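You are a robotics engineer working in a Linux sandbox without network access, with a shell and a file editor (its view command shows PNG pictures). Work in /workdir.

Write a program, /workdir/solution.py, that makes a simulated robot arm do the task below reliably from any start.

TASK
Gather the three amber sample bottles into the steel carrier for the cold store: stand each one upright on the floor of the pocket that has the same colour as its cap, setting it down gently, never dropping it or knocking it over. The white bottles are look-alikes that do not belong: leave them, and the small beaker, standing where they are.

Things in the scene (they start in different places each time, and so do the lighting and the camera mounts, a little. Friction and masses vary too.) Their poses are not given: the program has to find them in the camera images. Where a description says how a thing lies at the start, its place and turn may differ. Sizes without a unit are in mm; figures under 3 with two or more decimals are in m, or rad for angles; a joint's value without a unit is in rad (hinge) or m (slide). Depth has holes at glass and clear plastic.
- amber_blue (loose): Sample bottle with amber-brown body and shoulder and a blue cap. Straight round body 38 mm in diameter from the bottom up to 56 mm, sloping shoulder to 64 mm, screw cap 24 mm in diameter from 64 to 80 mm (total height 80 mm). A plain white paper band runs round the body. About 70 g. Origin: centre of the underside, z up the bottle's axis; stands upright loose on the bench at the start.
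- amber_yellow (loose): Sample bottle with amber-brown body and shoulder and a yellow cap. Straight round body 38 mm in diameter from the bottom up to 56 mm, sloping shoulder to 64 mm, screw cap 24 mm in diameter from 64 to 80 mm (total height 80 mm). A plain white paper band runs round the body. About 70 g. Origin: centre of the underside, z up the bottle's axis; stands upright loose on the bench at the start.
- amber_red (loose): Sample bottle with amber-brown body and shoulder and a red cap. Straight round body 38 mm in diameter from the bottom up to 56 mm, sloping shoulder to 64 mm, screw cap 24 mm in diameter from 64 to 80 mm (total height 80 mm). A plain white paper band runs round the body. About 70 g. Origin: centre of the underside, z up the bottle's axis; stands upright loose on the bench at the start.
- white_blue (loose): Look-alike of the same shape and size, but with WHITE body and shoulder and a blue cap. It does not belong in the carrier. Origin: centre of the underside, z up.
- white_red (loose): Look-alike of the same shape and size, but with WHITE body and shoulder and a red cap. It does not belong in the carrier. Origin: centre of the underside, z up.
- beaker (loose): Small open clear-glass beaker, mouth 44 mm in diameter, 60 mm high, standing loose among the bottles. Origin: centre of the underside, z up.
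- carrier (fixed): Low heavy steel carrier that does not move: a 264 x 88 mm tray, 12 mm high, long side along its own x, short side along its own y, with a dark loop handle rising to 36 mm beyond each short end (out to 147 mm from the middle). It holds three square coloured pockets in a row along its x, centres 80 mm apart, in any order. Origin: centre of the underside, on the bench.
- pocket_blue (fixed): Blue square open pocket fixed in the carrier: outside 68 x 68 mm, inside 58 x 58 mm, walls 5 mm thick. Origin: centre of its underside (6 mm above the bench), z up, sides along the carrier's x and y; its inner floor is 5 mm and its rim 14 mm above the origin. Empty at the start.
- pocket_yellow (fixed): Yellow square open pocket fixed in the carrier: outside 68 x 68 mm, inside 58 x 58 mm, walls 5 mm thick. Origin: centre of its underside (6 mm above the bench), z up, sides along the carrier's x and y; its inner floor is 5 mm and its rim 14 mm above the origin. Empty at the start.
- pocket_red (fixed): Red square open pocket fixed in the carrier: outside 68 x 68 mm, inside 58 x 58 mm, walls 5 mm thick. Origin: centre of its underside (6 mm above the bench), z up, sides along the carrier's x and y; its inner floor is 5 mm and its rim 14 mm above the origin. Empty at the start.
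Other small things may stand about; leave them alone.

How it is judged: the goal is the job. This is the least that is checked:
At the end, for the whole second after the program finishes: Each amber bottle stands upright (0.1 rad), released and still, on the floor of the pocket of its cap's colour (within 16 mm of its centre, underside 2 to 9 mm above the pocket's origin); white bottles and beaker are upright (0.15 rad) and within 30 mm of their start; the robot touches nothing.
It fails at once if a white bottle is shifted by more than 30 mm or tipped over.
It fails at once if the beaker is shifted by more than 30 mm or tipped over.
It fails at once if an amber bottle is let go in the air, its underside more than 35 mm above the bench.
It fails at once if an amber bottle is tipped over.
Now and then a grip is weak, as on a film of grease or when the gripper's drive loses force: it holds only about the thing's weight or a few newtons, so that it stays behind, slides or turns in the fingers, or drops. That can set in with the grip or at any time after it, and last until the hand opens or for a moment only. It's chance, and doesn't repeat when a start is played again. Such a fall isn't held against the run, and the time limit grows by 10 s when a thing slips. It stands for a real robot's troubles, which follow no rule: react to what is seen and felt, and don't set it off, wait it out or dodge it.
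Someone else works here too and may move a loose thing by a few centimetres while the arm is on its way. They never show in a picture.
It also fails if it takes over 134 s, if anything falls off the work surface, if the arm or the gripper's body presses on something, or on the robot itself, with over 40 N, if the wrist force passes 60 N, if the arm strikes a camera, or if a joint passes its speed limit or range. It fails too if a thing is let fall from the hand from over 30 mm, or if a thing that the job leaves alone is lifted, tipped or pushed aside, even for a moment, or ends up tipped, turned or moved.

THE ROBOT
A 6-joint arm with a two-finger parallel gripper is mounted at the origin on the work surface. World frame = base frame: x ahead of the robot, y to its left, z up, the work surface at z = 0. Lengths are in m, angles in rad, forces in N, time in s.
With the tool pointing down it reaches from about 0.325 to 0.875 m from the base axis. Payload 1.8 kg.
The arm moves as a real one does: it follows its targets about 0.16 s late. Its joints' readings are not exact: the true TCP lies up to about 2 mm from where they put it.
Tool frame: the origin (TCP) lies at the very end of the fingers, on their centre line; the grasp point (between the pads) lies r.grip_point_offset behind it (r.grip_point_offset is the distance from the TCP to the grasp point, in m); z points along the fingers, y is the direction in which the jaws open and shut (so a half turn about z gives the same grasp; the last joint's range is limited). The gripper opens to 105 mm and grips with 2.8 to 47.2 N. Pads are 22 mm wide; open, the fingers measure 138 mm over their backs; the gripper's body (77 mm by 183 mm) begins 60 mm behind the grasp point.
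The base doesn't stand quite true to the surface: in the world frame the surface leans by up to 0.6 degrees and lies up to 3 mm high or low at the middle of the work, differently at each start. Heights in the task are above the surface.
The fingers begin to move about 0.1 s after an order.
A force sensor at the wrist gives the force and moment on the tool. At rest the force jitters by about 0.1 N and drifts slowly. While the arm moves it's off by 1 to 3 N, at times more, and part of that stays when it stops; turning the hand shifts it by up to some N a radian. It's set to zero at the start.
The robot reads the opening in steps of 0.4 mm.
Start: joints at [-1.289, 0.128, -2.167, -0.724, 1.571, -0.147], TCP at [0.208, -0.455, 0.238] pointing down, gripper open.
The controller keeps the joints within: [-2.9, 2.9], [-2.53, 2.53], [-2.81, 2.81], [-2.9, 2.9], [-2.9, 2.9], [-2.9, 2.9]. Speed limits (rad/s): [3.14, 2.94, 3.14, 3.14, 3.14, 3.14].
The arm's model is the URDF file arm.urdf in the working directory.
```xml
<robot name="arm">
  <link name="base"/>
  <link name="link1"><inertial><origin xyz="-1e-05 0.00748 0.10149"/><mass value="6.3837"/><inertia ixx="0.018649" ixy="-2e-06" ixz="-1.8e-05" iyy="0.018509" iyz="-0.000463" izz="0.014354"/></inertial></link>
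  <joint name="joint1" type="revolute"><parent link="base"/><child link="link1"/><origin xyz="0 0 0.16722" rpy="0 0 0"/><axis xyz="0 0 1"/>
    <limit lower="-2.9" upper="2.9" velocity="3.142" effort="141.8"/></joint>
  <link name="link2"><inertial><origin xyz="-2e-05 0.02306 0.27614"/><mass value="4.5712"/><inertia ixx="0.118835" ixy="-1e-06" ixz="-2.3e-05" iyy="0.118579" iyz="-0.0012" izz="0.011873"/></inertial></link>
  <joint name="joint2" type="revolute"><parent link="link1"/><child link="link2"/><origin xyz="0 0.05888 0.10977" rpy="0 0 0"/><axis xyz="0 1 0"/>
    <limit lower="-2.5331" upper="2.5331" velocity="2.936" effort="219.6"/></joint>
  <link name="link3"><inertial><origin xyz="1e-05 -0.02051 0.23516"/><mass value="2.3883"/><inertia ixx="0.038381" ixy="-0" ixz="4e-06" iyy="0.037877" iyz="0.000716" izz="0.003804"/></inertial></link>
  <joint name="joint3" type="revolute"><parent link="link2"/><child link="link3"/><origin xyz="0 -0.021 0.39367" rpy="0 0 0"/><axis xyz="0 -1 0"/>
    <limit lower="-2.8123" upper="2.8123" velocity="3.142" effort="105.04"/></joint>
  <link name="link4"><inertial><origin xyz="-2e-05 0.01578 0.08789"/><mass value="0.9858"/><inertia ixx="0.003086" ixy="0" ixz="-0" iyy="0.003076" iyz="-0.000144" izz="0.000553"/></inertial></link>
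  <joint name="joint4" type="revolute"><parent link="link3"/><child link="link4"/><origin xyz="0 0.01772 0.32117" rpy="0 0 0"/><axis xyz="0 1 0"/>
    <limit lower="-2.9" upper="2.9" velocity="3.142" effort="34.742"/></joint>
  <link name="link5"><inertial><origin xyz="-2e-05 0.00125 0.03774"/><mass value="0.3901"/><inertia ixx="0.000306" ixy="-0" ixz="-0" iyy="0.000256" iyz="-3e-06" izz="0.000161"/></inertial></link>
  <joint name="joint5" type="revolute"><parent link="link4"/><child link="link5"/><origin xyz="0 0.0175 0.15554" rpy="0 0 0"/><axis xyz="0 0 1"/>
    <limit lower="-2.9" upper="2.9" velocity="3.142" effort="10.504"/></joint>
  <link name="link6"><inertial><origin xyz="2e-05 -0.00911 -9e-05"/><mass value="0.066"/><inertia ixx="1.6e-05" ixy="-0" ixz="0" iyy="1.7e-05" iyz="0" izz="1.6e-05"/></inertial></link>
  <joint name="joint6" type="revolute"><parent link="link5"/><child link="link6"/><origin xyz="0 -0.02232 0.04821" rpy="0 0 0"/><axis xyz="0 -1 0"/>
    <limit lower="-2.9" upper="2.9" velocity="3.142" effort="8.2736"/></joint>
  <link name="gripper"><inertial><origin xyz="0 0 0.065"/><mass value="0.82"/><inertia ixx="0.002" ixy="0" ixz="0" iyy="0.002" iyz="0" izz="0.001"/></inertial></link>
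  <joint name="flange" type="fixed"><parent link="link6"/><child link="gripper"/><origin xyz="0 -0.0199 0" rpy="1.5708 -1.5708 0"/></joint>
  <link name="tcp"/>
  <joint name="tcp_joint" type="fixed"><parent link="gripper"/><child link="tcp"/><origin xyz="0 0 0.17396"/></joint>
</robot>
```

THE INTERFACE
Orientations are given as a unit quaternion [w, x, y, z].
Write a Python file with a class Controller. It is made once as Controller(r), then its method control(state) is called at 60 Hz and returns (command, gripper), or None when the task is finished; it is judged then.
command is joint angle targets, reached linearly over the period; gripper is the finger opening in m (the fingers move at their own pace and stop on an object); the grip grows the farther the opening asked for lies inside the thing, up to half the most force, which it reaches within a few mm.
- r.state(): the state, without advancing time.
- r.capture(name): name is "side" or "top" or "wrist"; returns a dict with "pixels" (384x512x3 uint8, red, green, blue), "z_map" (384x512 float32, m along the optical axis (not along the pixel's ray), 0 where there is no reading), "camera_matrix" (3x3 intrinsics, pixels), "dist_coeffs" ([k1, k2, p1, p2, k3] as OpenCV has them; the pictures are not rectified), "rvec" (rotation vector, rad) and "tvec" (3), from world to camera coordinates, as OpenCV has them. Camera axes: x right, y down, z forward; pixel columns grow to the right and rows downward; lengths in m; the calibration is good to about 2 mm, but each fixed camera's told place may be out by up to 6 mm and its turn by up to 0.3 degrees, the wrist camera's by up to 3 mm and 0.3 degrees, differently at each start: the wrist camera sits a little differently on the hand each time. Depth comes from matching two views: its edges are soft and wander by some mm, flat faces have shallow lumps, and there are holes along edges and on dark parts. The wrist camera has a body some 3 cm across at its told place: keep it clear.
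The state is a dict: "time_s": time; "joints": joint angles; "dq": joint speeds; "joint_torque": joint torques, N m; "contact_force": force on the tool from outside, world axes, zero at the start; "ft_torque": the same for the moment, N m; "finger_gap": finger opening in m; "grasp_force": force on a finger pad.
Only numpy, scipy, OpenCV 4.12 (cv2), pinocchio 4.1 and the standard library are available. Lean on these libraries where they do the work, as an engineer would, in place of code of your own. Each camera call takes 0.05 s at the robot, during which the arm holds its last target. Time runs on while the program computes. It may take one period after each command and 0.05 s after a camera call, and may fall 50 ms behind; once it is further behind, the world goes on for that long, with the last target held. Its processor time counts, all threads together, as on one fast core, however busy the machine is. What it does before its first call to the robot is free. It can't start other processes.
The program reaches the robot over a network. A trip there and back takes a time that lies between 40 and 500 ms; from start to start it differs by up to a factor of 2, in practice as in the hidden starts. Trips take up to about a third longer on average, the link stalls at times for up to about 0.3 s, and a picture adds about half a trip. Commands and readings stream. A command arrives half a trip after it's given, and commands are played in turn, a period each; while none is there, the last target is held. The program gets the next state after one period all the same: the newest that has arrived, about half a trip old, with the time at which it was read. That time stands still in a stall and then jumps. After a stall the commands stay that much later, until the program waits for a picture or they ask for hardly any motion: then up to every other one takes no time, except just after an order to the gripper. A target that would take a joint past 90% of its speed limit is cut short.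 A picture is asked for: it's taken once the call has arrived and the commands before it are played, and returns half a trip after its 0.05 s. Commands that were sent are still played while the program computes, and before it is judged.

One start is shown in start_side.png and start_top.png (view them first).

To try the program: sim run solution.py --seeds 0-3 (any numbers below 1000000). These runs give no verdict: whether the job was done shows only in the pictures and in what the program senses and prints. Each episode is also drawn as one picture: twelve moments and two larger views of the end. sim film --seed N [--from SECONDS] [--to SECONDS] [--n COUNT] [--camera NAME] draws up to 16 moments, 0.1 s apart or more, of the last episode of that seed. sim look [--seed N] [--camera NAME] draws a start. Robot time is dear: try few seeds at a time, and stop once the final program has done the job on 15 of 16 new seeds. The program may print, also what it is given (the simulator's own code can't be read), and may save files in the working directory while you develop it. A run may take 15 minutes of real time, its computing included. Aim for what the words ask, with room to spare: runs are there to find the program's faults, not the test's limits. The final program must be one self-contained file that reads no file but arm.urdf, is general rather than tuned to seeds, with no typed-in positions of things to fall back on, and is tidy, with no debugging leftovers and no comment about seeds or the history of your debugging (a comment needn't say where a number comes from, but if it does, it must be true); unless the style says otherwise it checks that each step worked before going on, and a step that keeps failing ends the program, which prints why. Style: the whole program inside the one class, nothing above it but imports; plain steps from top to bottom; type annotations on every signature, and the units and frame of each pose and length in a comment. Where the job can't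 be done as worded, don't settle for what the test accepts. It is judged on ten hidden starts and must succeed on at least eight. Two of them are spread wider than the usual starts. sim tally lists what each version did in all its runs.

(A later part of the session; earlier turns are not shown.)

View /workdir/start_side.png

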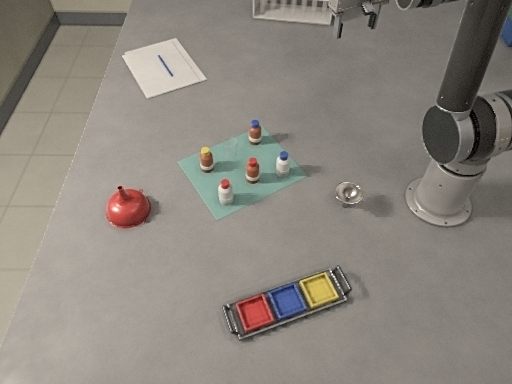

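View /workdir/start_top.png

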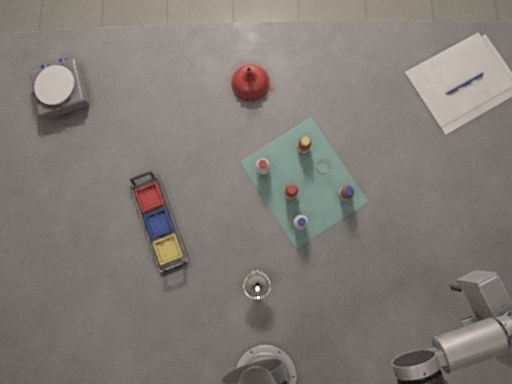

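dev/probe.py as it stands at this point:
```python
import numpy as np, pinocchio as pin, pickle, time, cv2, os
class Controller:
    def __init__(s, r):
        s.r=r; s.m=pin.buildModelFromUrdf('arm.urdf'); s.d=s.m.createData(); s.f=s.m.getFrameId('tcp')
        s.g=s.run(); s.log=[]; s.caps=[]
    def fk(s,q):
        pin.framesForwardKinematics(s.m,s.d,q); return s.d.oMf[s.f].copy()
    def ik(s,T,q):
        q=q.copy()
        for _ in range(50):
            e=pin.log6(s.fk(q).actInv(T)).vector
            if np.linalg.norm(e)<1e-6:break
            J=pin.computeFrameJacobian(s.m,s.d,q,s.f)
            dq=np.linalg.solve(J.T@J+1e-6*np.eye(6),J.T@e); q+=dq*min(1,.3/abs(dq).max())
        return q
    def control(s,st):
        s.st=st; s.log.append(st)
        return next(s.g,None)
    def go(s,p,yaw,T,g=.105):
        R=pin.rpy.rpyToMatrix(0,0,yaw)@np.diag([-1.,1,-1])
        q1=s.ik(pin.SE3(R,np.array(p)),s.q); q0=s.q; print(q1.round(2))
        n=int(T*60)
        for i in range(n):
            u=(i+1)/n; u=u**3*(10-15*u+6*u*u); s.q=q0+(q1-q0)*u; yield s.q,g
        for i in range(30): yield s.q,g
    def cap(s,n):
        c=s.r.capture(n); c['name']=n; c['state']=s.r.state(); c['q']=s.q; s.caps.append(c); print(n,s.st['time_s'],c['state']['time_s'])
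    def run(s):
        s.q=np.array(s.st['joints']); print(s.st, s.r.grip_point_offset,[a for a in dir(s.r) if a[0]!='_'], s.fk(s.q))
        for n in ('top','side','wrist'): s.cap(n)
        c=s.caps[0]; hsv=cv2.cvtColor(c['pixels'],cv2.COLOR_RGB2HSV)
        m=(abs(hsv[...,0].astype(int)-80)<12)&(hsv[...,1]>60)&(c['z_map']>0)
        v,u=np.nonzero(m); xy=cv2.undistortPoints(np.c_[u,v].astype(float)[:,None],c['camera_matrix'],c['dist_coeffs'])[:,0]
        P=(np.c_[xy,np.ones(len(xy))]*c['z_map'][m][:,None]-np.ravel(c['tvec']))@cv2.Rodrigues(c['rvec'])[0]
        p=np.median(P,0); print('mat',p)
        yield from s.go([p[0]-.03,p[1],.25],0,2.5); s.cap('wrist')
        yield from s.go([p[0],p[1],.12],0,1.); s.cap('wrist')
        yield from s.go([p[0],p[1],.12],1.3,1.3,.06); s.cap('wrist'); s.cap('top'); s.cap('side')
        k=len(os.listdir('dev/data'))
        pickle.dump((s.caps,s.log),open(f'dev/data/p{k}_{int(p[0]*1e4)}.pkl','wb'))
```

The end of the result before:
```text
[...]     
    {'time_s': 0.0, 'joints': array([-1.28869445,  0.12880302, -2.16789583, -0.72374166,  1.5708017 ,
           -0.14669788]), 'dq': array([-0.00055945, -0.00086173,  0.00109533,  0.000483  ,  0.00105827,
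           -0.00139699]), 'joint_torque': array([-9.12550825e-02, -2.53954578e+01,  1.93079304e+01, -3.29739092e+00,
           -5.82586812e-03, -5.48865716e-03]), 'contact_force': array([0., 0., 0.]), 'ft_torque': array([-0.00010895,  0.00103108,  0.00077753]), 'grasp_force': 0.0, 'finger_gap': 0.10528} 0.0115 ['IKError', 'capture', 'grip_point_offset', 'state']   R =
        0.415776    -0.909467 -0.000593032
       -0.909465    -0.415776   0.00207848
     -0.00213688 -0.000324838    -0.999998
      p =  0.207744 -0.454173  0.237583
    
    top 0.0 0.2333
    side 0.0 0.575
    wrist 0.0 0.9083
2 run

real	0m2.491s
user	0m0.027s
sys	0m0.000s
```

```bash
cd /workdir; sed -i 's/np.c_\[u,v\].astype(float)\[:,None\]/np.ascontiguousarray(np.c_[u,v],float)[:,None]/; s/np.diag(\[-1.,1,-1\])/np.diag([1.,-1,-1])/; s/hsv\[...,1\]>60/hsv[...,1]>40/' dev/probe.py; time sim run dev/probe.py --seeds 1-2; ls dev/data
```

```text
seed 1: ran (9.43 s)
  peaks (forces smoothed over 0.04 s; joint_speed as a share of its limit): {'wrist_N': 0.72, 'joint_speed': 0.58}
  printed:
    {'time_s': 0.0, 'joints': array([-1.28870435,  0.12880674, -2.16789413, -0.72374312,  1.5707975 ,
           -0.14669911]), 'dq': array([-0.00040811,  0.00023773, -0.00158282, -0.00028977,  0.00203119,
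            0.00147717]), 'joint_torque': array([ 1.34962285e-01, -1.67067550e+01,  1.92564757e+01, -3.29206926e+00,
            1.19278070e-02,  7.04173521e-03]), 'contact_force': array([0., 0., 0.]), 'ft_torque': array([0.00709726, 0.00473123, 0.00267432]), 'grasp_force': 0.0, 'finger_gap': 0.10528} 0.0115 ['IKError', 'capture', 'grip_point_offset', 'state']   R =
        0.415768    -0.909471 -0.000597202
       -0.909468    -0.415768   0.00207785
     -0.00213804 -0.000320764    -0.999998
      p =  0.207739 -0.454176  0.237582
    
    top 0.0 0.1667
    side 0.0 0.3833
    wrist 0.0 0.6167
    mat [ 0.65954808 -0.05541672 -0.00347223]
    [-0.2   0.4  -1.74 -0.57  1.57 -0.2 ]
    wrist 3.6083 3.8583
    [-0.19  0.68 -1.76 -0.87  1.57 -0.19]
    wrist 5.35 5.5917
    [-0.19  0.68 -1.76 -0.87  1.57 -1.49]
    wrist 7.4 7.6167
    top 7.4 7.8417
    side 7.4 8.0833
seed 2: ran (10.33 s)
  peaks (forces smoothed over 0.04 s; joint_speed as a share of its limit): {'wrist_N': 0.8, 'joint_speed': 0.58}
  printed:
    {'time_s': 0.0, 'joints': array([-1.28869445,  0.12880302, -2.16789583, -0.72374166,  1.5708017 ,
           -0.14669788]), 'dq': array([-0.00055945, -0.00086173,  0.00109533,  0.000483  ,  0.00105827,
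           -0.00139699]), 'joint_torque': array([-9.12550825e-02, -2.53954578e+01,  1.93079304e+01, -3.29739092e+00,
           -5.82586812e-03, -5.48865716e-03]), 'contact_force': array([0., 0., 0.]), 'ft_torque': array([-0.00010895,  0.00103108,  0.00077753]), 'grasp_force': 0.0, 'finger_gap': 0.10528} 0.0115 ['IKError', 'capture', 'grip_point_offset', 'state']   R =
        0.415776    -0.909467 -0.000593032
       -0.909465    -0.415776   0.00207848
     -0.00213688 -0.000324838    -0.999998
      p =  0.207744 -0.454173  0.237583
    
    top 0.0 0.2333
    side 0.0 0.575
    wrist 0.0 0.9083
    mat [0.55488063 0.10331819 0.00303091]
    [ 0.06  0.19 -2.05 -0.66  1.57  0.06]
    wrist 3.9083 4.25
    [ 0.05  0.53 -2.1  -1.06  1.57  0.05]
    wrist 5.7667 6.1167
    [ 0.05  0.53 -2.1  -1.06  1.57 -1.25]
    wrist 7.9083 8.25
    top 7.9083 8.5917
    side 7.9083 8.9417
seed 1 drawn, picture: /workdir/pics/film_4_1.png
seed 2 drawn, picture: /workdir/pics/film_4_2.png
2 run
p0_6595.pkl
p1_5548.pkl

real	0m6.604s
user	0m0.018s
sys	0m0.009s
```

```bash
cd /workdir; cat > dev/v.py <<'E'
import pickle,cv2,numpy as np,glob,pinocchio as pin
np.set_printoptions(precision=4,suppress=True)
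m=pin.buildModelFromUrdf('arm.urdf');d=m.createData();f=m.getFrameId('tcp')
for k,fn in enumerate(sorted(glob.glob('dev/data/p*.pkl'))):
    caps,log=pickle.load(open(fn,'rb'))
    rows=[]
    for c in caps:
        R=cv2.Rodrigues(c['rvec'])[0]; t=np.ravel(c['tvec'])
        pin.framesForwardKinematics(m,d,np.array(c['state']['joints'])); T=d.oMf[f]
        print(c['name'],c['camera_matrix'][[0,1,0,1],[0,1,2,2]],c['dist_coeffs'],-R.T@t, 'qerr',c['state']['joints']-c['q'])
        if c['name']=='wrist': print('   in tool',T.rotation.T@(-R.T@t-T.translation),(T.rotation.T@R.T).ravel())
        v,u=np.mgrid[:384,:512]
        xy=cv2.undistortPoints(np.dstack([u,v]).astype(float).reshape(-1,1,2),c['camera_matrix'],c['dist_coeffs']).reshape(384,512,2)
        P=(np.dstack([xy,np.ones((384,512))])*c['z_map'][...,None]-t)@R
        h=cv2.applyColorMap(np.clip((P[...,2]+.01)/.11*255,0,255).astype(np.uint8),cv2.COLORMAP_TURBO); h[c['z_map']==0]=0
        rows.append(np.vstack([c['pixels'][...,::-1],h]))
    cv2.imwrite(f'dev/a{k}.png',np.hstack(rows[3:6])); cv2.imwrite(f'dev/b{k}.png',np.hstack([rows[0],rows[1],rows[7]]))
E
python3 dev/v.py
```

View /workdir/dev/a0.png

View /workdir/dev/b0.png

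View /workdir/dev/a1.png

```text
top [413.0495 413.0495 257.3821 184.2281] [-0.0849  0.      0.      0.      0.    ] [0.3452 0.0001 1.1893] qerr [-0. -0. -0.  0.  0. -0.]
side [422.8685 422.8685 250.7968 189.4559] [0.0452 0.     0.     0.     0.    ] [0.5118 0.7344 0.9264] qerr [ 0.  0. -0.  0.  0. -0.]
wrist [338.5388 338.5388 261.0365 189.3839] [-0.0599  0.      0.      0.      0.    ] [ 0.2369 -0.5324  0.3912] qerr [-0. -0.  0. -0. -0. -0.]
   in tool [ 0.083   0.006  -0.1538] [-0.0005 -0.9535 -0.3015  1.     -0.0003 -0.0007  0.0005 -0.3015  0.9535]
wrist [338.5388 338.5388 261.0365 189.3839] [-0.0599  0.      0.      0.      0.    ] [ 0.7125 -0.0617  0.4039] qerr [-0.0002 -0.     -0.     -0.      0.      0.    ]
   in tool [ 0.0829  0.0061 -0.1539] [-0.0007 -0.9535 -0.3014  1.     -0.0005 -0.0007  0.0005 -0.3014  0.9535]
wrist [338.5388 338.5388 261.0365 189.3839] [-0.0599  0.      0.      0.      0.    ] [ 0.7427 -0.0614  0.274 ] qerr [ 0.      0.0001  0.0004  0.0002  0.     -0.0002]
   in tool [ 0.0831  0.006  -0.1539] [-0.0004 -0.9535 -0.3013  1.     -0.0002 -0.0006  0.0005 -0.3013  0.9535]
wrist [338.5388 338.5388 261.0365 189.3839] [-0.0599  0.      0.      0.      0.    ] [0.6875 0.0229 0.2738] qerr [0.     0.0001 0.     0.     0.     0.0002]
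   in tool [ 0.083   0.006  -0.1538] [-0.0006 -0.9535 -0.3015  1.     -0.0004 -0.0007  0.0005 -0.3015  0.9535]
top [413.0495 413.0495 257.3821 184.2281] [-0.0849  0.      0.      0.      0.    ] [0.3452 0.0001 1.1893] qerr [0.     0.0001 0.     0.     0.     0.0001]
side [422.8685 422.8685 250.7968 189.4559] [0.0452 0.     0.     0.     0.    ] [0.5118 0.7344 0.9264] qerr [0.     0.0001 0.     0.     0.     0.    ]
top [413.0495 413.0495 257.3821 184.2281] [-0.0849  0.      0.      0.      0.    ] [0.3445 0.0076 1.194 ] qerr [-0.  0. -0.  0. -0. -0.]
side [422.8685 422.8685 250.7968 189.4559] [0.0452 0.     0.     0.     0.    ] [0.4995 0.7303 0.9535] qerr [-0. -0. -0.  0.  0. -0.]
wrist [338.5388 338.5388 261.0365 189.3839] [-0.0599  0.      0.      0.      0.    ] [ 0.2369 -0.5324  0.3912] qerr [-0. -0. -0. -0.  0. -0.]
   in tool [ 0.083   0.006  -0.1538] [-0.0005 -0.9535 -0.3015  1.     -0.0003 -0.0007  0.0005 -0.3015  0.9535]
wrist [338.5388 338.5388 261.0365 189.3839] [-0.0599  0.      0.      0.      0.    ] [0.6079 0.0971 0.404 ] qerr [-0.0002 -0.0001  0.     -0.0001  0.     -0.    ]
   in tool [ 0.083   0.0061 -0.1539] [-0.0007 -0.9535 -0.3013  1.     -0.0005 -0.0007  0.0005 -0.3013  0.9535]
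wrist [338.5388 338.5388 261.0365 189.3839] [-0.0599  0.      0.      0.      0.    ] [0.6378 0.0993 0.2739] qerr [0.0031 0.0002 0.0004 0.0003 0.     0.0003]
   in tool [ 0.0831  0.006  -0.154 ] [-0.0007 -0.9535 -0.3013  1.     -0.0005 -0.0007  0.0006 -0.3013  0.9535]
wrist [338.5388 338.5388 261.0365 189.3839] [-0.0599  0.      0.      0.      0.    ] [0.5829 0.1816 0.2737] qerr [-0.0001  0.0002  0.      0.      0.     -0.0001]
   in tool [ 0.083   0.006  -0.1538] [-0.0005 -0.9535 -0.3015  1.     -0.0003 -0.0007  0.0005 -0.3015  0.9535]
top [413.0495 413.0495 257.3821 184.2281] [-0.0849  0.      0.      0.      0.    ] [0.3445 0.0076 1.194 ] qerr [-0.0001  0.0002  0.      0.      0.     -0.0001]
side [422.8685 422.8685 250.7968 189.4559] [0.0452 0.     0.     0.     0.    ] [0.4995 0.7303 0.9535] qerr [-0.0001  0.0002  0.      0.      0.     -0.0001]
```

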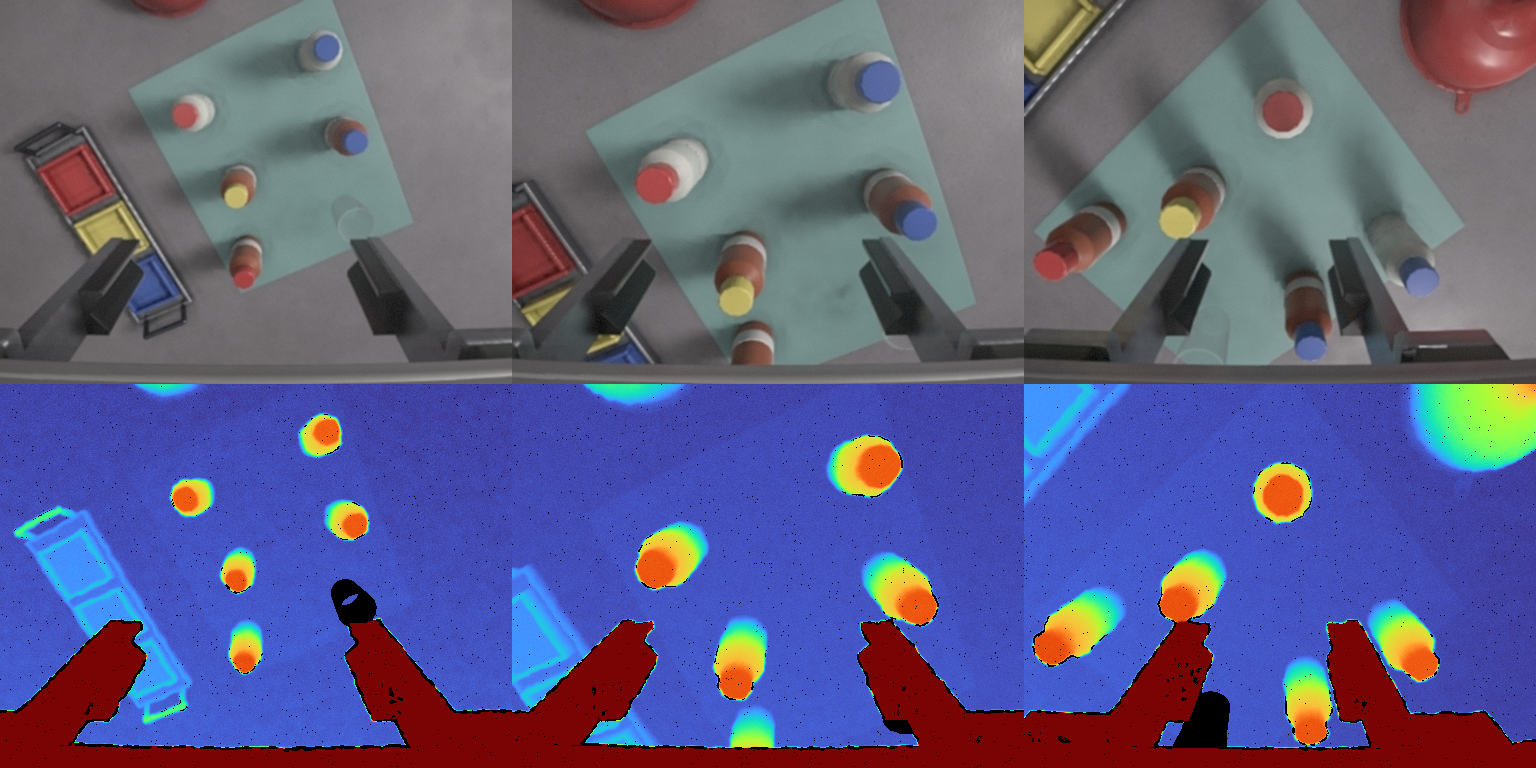

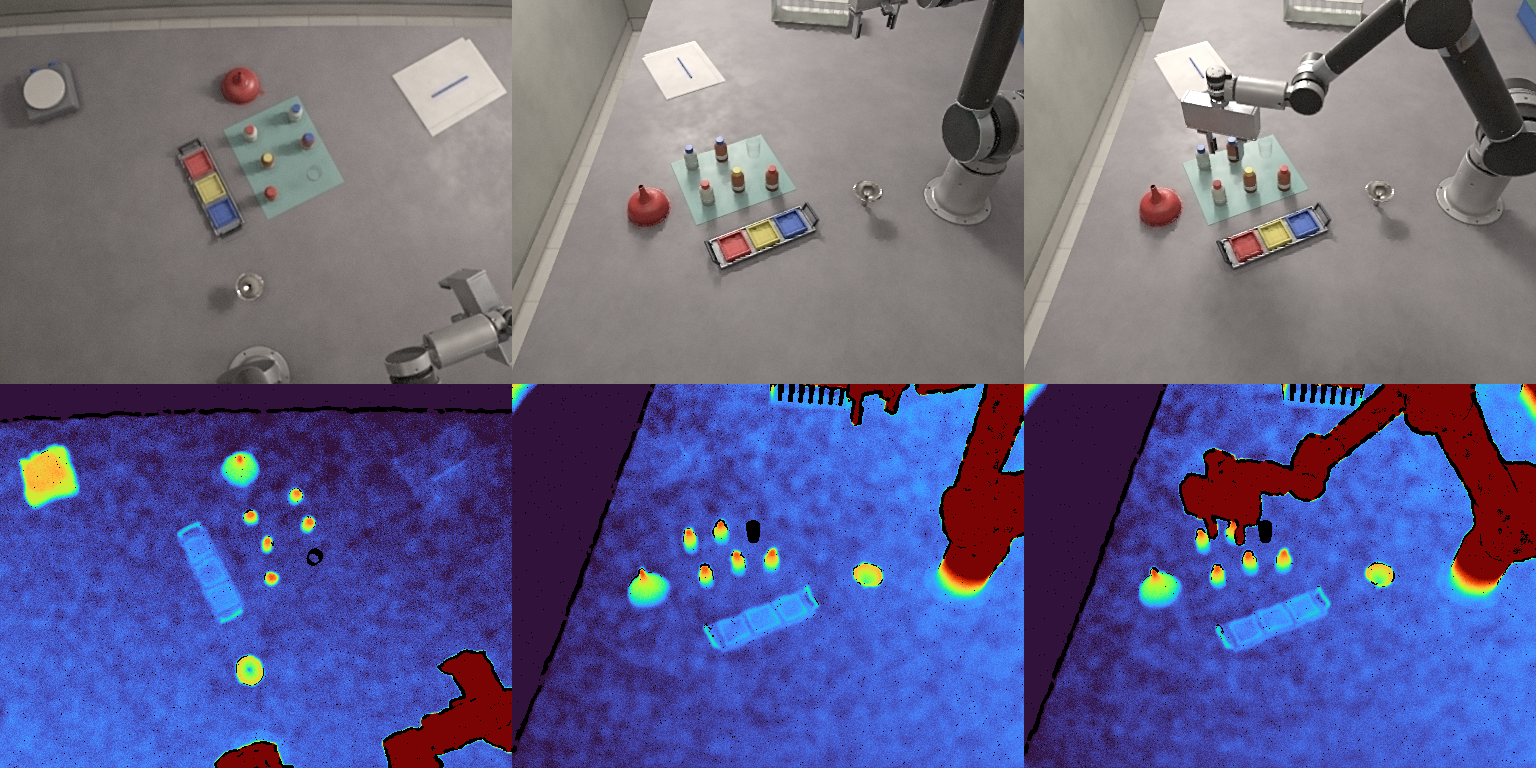

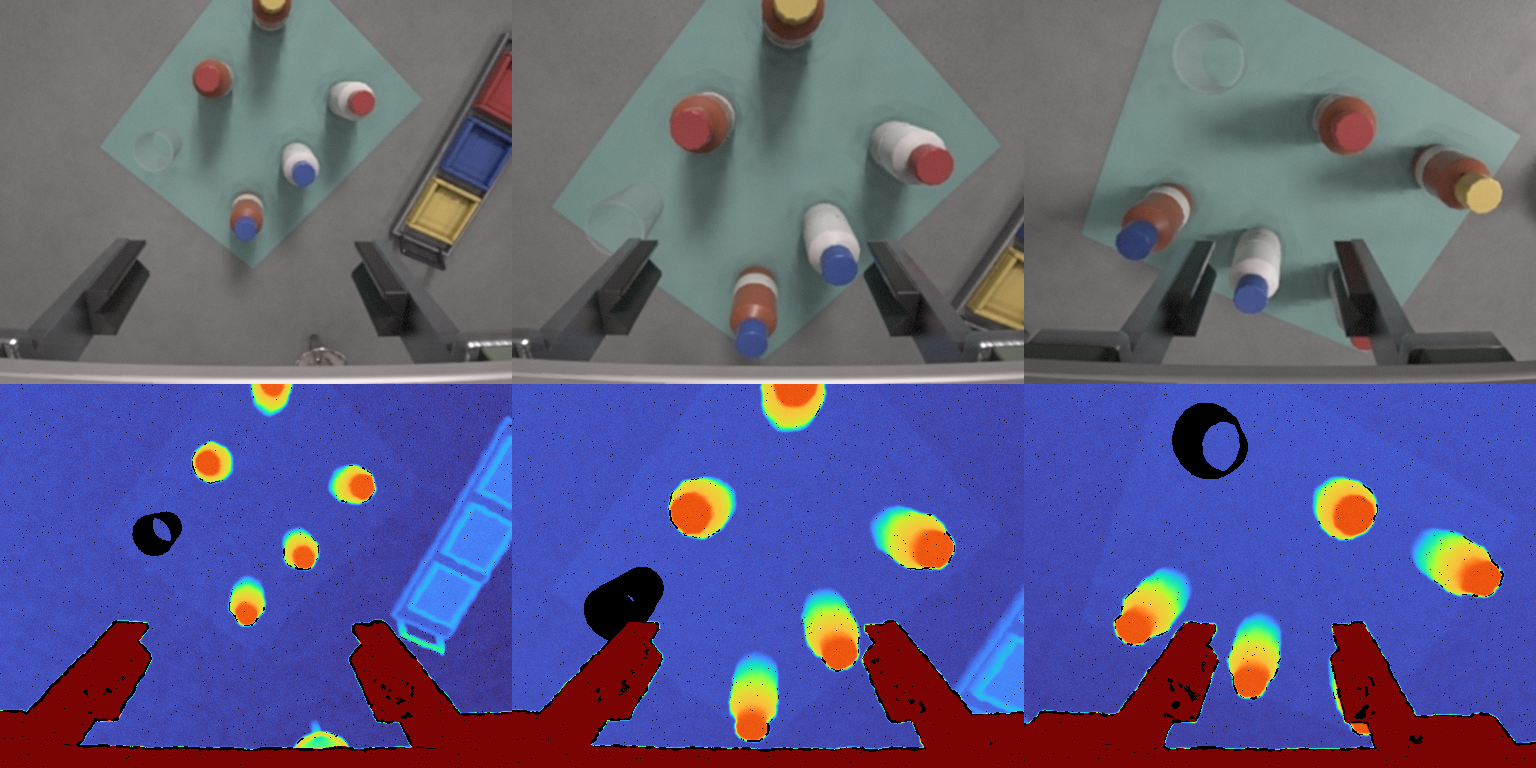

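```bash
cd /workdir; python3 -c "import matplotlib; print(matplotlib.__version__)"; cat > dev/f.py <<'E'
import pickle,cv2,numpy as np,glob,pinocchio as pin
np.set_printoptions(precision=4,suppress=True,linewidth=160)
m=pin.buildModelFromUrdf('arm.urdf');d=m.createData();f=m.getFrameId('tcp')
out=[]
for k,fn in enumerate(sorted(glob.glob('dev/data/p*.pkl'))):
    caps,log=pickle.load(open(fn,'rb'))
    for c in (caps[2],caps[5]):
        R=cv2.Rodrigues(c['rvec'])[0]; t=np.ravel(c['tvec'])
        pin.framesForwardKinematics(m,d,np.array(c['state']['joints'])); T=d.oMf[f]
        v,u=np.mgrid[:384,:512]
        xy=cv2.undistortPoints(np.dstack([u,v]).astype(float).reshape(-1,1,2),c['camera_matrix'],c['dist_coeffs']).reshape(384,512,2)
        P=(np.dstack([xy,np.ones((384,512))])*c['z_map'][...,None]-t)@R
        Q=(P-T.translation)@T.rotation
        ok=(c['z_map']>0)&(Q[...,2]<.01)
        q=Q[ok]; col=c['pixels'][ok]
        im=np.full((500,1100,3),255,np.uint8)
        for x in range(-80,81,10): cv2.line(im,(400+x*5,0),(400+x*5,499),(200,200,255))
        for x in range(-20,41,10): cv2.line(im,(900+x*5,0),(900+x*5,499),(200,200,255))
        for z in range(-80,11,10): cv2.line(im,(0,440+z*5),(1099,440+z*5),(200,200,255))
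        for p,cc in zip(q,col):
            a,b,e=int(400+p[1]*5000),int(440+p[2]*5000),int(900+p[0]*5000)
            if 0<=b<500:
                if 0<=a<800: im[b,a]=cv2.applyColorMap(np.uint8([[np.clip((p[0]+.015)/.035*255,0,255)]]),cv2.COLORMAP_TURBO)[0,0]
                if 800<e<1100: im[b,e]=cc
        out.append(im); print(c['state']['finger_gap'])
    for s in log[::12]: print(round(s['time_s'],2),s['contact_force'],s['ft_torque'],s['finger_gap'],s['grasp_force']) if k==0 else 0
cv2.imwrite('dev/f.png',np.vstack([np.hstack(out[:2]),np.hstack(out[2:])]))
E
python3 dev/f.py
```

View /workdir/dev/f.png

View /workdir/pics/film_4_1.png

```text
0.10528
0.06016
0.0 [0. 0. 0.] [0.0071 0.0047 0.0027] 0.10528 0.0
0.82 [-0.0599  0.1058 -0.0411] [-0.0028  0.005   0.0005] 0.10528 0.0
1.01 [-0.2204  0.2454 -0.353 ] [ 0.0285  0.0083 -0.0049] 0.104904 0.0
1.21 [-0.2928  0.2738 -0.8259] [-0.0066  0.0334  0.0002] 0.104904 0.0
1.41 [ 0.6353  0.3811 -0.3208] [-0.0048  0.0264  0.0012] 0.104904 0.0
1.61 [-1.4896  3.1628 -1.745 ] [-0.0144  0.0128 -0.0063] 0.104904 0.0
1.81 [-0.959   1.7099  1.7413] [-0.0276  0.0224  0.004 ] 0.104904 0.0
2.02 [-0.2757 -0.0122 -0.7622] [-0.0205 -0.0016  0.0078] 0.104904 0.0
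2.21 [ 2.306   3.2817 -1.3043] [-0.0017 -0.0259  0.0121] 0.104904 0.0
2.42 [ 1.0543 -0.9463  1.2849] [ 0.0149 -0.0369  0.0157] 0.104904 0.0
2.62 [2.0585 1.9382 2.8347] [ 0.0432 -0.0445  0.0167] 0.104904 0.0
2.81 [0.2461 1.315  1.5461] [ 0.0481 -0.0366  0.0236] 0.104904 0.0
3.0 [-0.4133  1.3746 -0.2014] [ 0.0609 -0.0271  0.0251] 0.104904 0.0
3.21 [ 1.3872  1.4799 -1.2523] [ 0.0485 -0.0247  0.0178] 0.104904 0.0
3.41 [0.6227 1.3457 0.1378] [ 0.0283 -0.0076  0.0267] 0.104904 0.0
3.61 [ 0.4443  1.5279 -0.0582] [ 0.0259 -0.0102  0.0234] 0.104904 0.0
4.06 [ 0.5903  1.647  -0.0167] [ 0.0194 -0.0059  0.0293] 0.104904 0.0
4.24 [0.3853 1.3091 0.1682] [0.0275 0.0015 0.0236] 0.104904 0.0
4.46 [0.2517 1.6306 0.7902] [0.0257 0.0016 0.0268] 0.104904 0.0
4.64 [2.6272 1.0404 0.7246] [ 0.0158 -0.0375  0.0234] 0.104904 0.0
4.85 [ 1.4349  1.8404 -0.1158] [ 0.0225 -0.0285  0.0231] 0.104904 0.0
5.05 [ 0.008   1.468  -0.4811] [ 0.0268 -0.0102  0.0327] 0.104904 0.0
5.25 [ 0.4972  1.757  -0.1794] [ 0.0151 -0.0105  0.0267] 0.104904 0.0
5.69 [0.5095 1.4482 0.2246] [ 0.022  -0.0101  0.03  ] 0.104904 0.0
5.9 [0.5494 1.5898 0.2908] [ 0.0195 -0.0048  0.0274] 0.09587999999999999 0.0
6.08 [1.397  1.1209 0.4777] [ 0.0255 -0.0231  0.0245] 0.06429599999999999 0.0
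6.3 [ 0.9513  1.7007 -0.5792] [ 0.0203 -0.0076  0.0316] 0.06016 0.0
6.49 [ 0.4336  1.5444 -0.8331] [ 0.0305 -0.0059  0.0269] 0.06016 0.0
6.69 [-1.3614  1.0538  1.3133] [0.044  0.0019 0.0345] 0.06016 0.0
6.89 [-0.2895  1.8931 -0.3407] [0.0446 0.0106 0.0403] 0.06016 0.0
7.09 [-0.6585  2.5687  0.0295] [0.045  0.0026 0.036 ] 0.06016 0.0
7.29 [-0.7048  2.2238  0.0992] [0.0424 0.0085 0.0335] 0.06016 0.0
0.10528
0.06016
Traceback (most recent call last):
  File "<string>", line 1, in <module>
    import matplotlib; print(matplotlib.__version__)
    ^^^^^^^^^^^^^^^^^
ModuleNotFoundError: No module named 'matplotlib'
```

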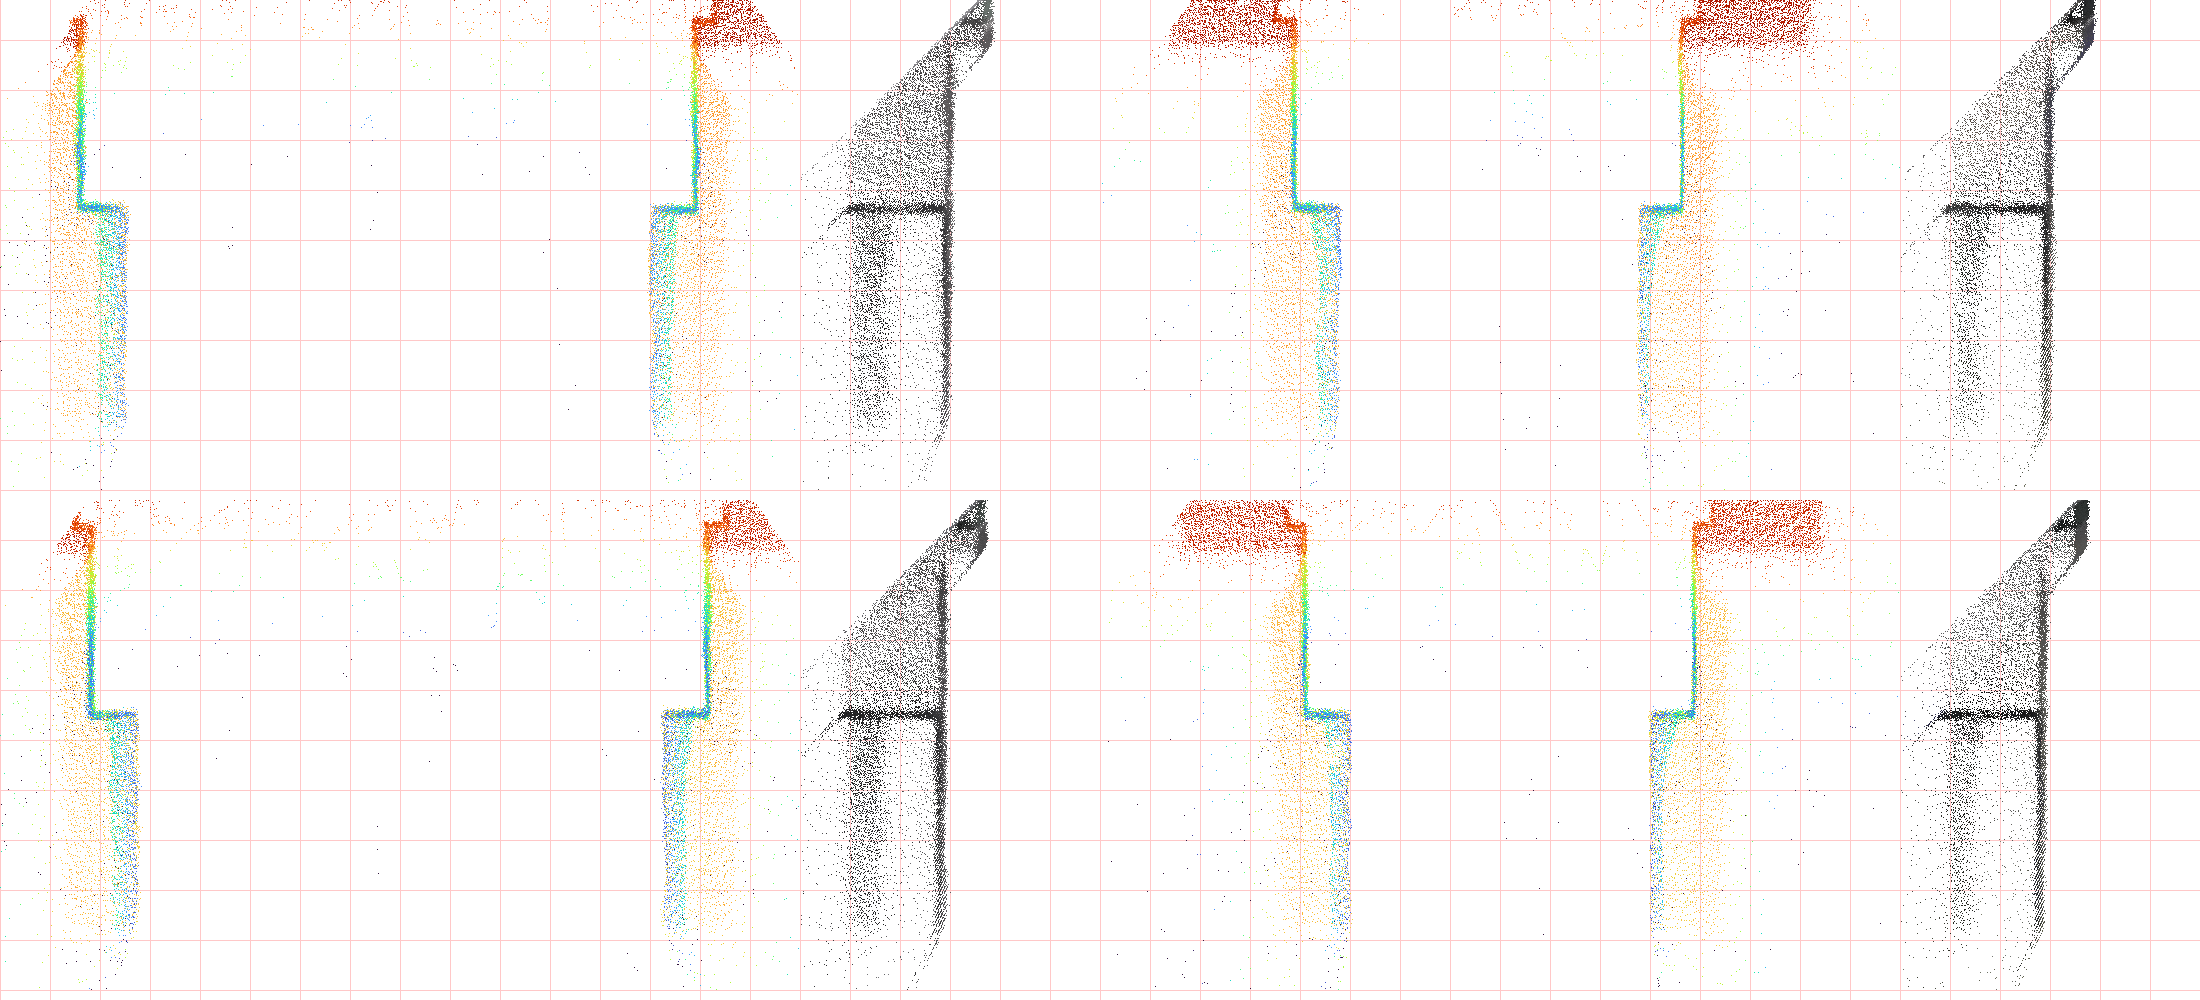

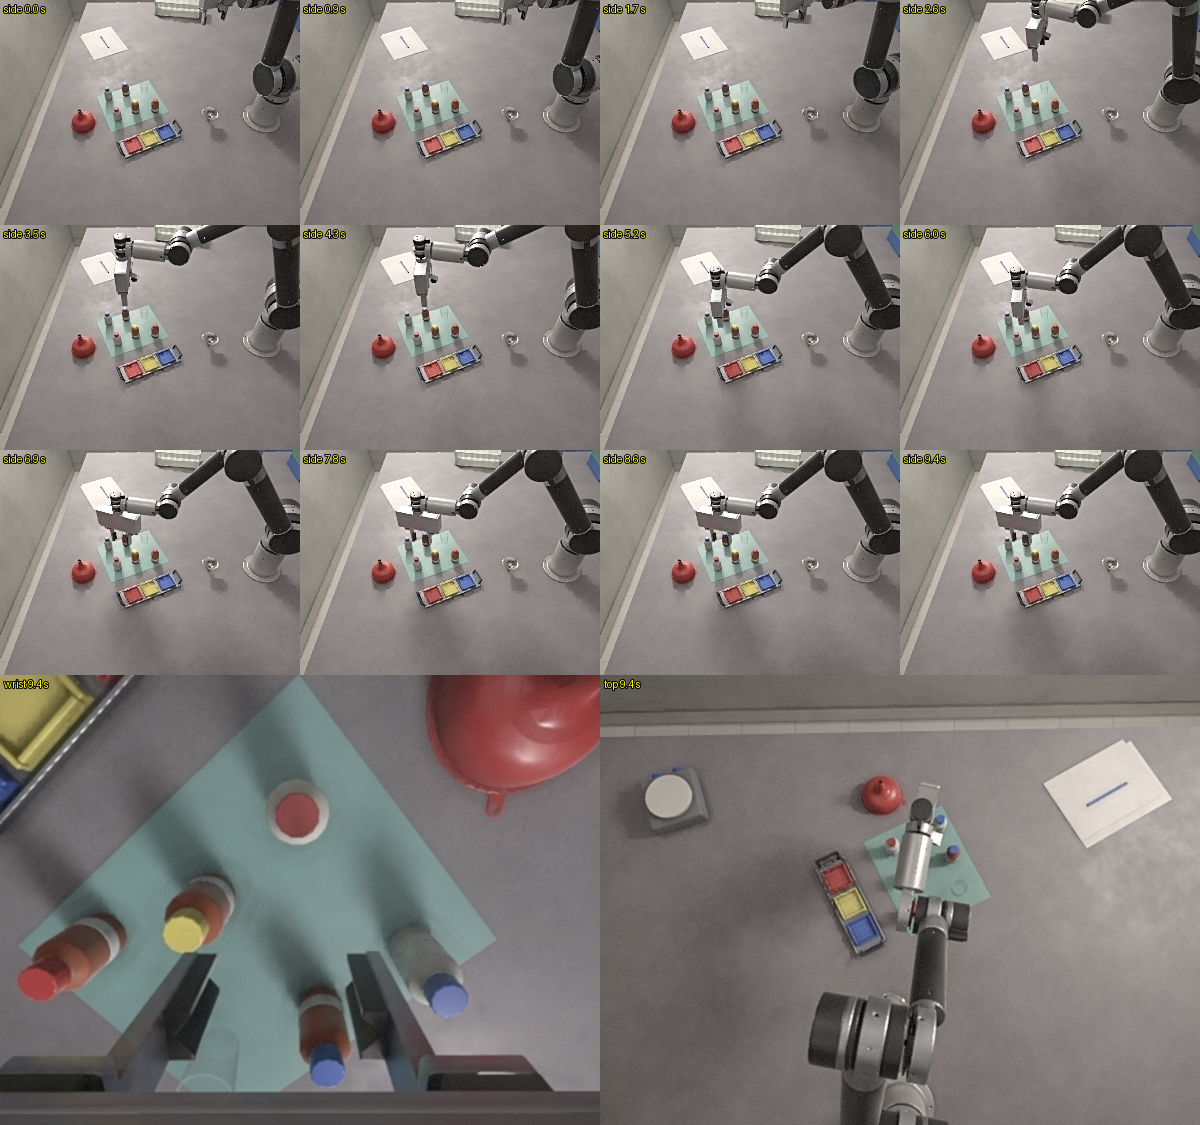

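```bash
cd /workdir; cat > dev/f2.py <<'E'
import pickle,cv2,numpy as np,glob,pinocchio as pin
m=pin.buildModelFromUrdf('arm.urdf');d=m.createData();f=m.getFrameId('tcp')
caps,log=pickle.load(open(sorted(glob.glob('dev/data/p*.pkl'))[1],'rb'))
c=caps[2]
a=cv2.resize(np.clip(c['pixels'][225:365,40:180,::-1]*1.8,0,255).astype(np.uint8),None,fx=5,fy=5,interpolation=cv2.INTER_CUBIC)
R=cv2.Rodrigues(c['rvec'])[0]; t=np.ravel(c['tvec'])
pin.framesForwardKinematics(m,d,np.array(c['state']['joints'])); T=d.oMf[f]
v,u=np.mgrid[:384,:512]
xy=cv2.undistortPoints(np.dstack([u,v]).astype(float).reshape(-1,1,2),c['camera_matrix'],c['dist_coeffs']).reshape(384,512,2)
P=(np.dstack([xy,np.ones((384,512))])*c['z_map'][...,None]-t)@R
Q=(P-T.translation)@T.rotation
q=Q[(c['z_map']>0)&(Q[...,2]<-.01)&(Q[...,2]>-.043)&(Q[...,1]<0)]
im=np.full((700,700,3),255,np.uint8)
for x in range(-15,16,5): cv2.line(im,(0,350-x*20),(699,350-x*20),(200,200,255))
for x in range(-75,-39,5): cv2.line(im,((x+75)*20,0),((x+75)*20,699),(200,200,255))
for p in q: cv2.circle(im,(int((p[1]*1e3+75)*20),int(350-p[0]*2e4)),1,(0,0,0))
cv2.imwrite('dev/f.png',np.hstack([a,im]))
E
python3 dev/f2.py
```

View /workdir/dev/f.png

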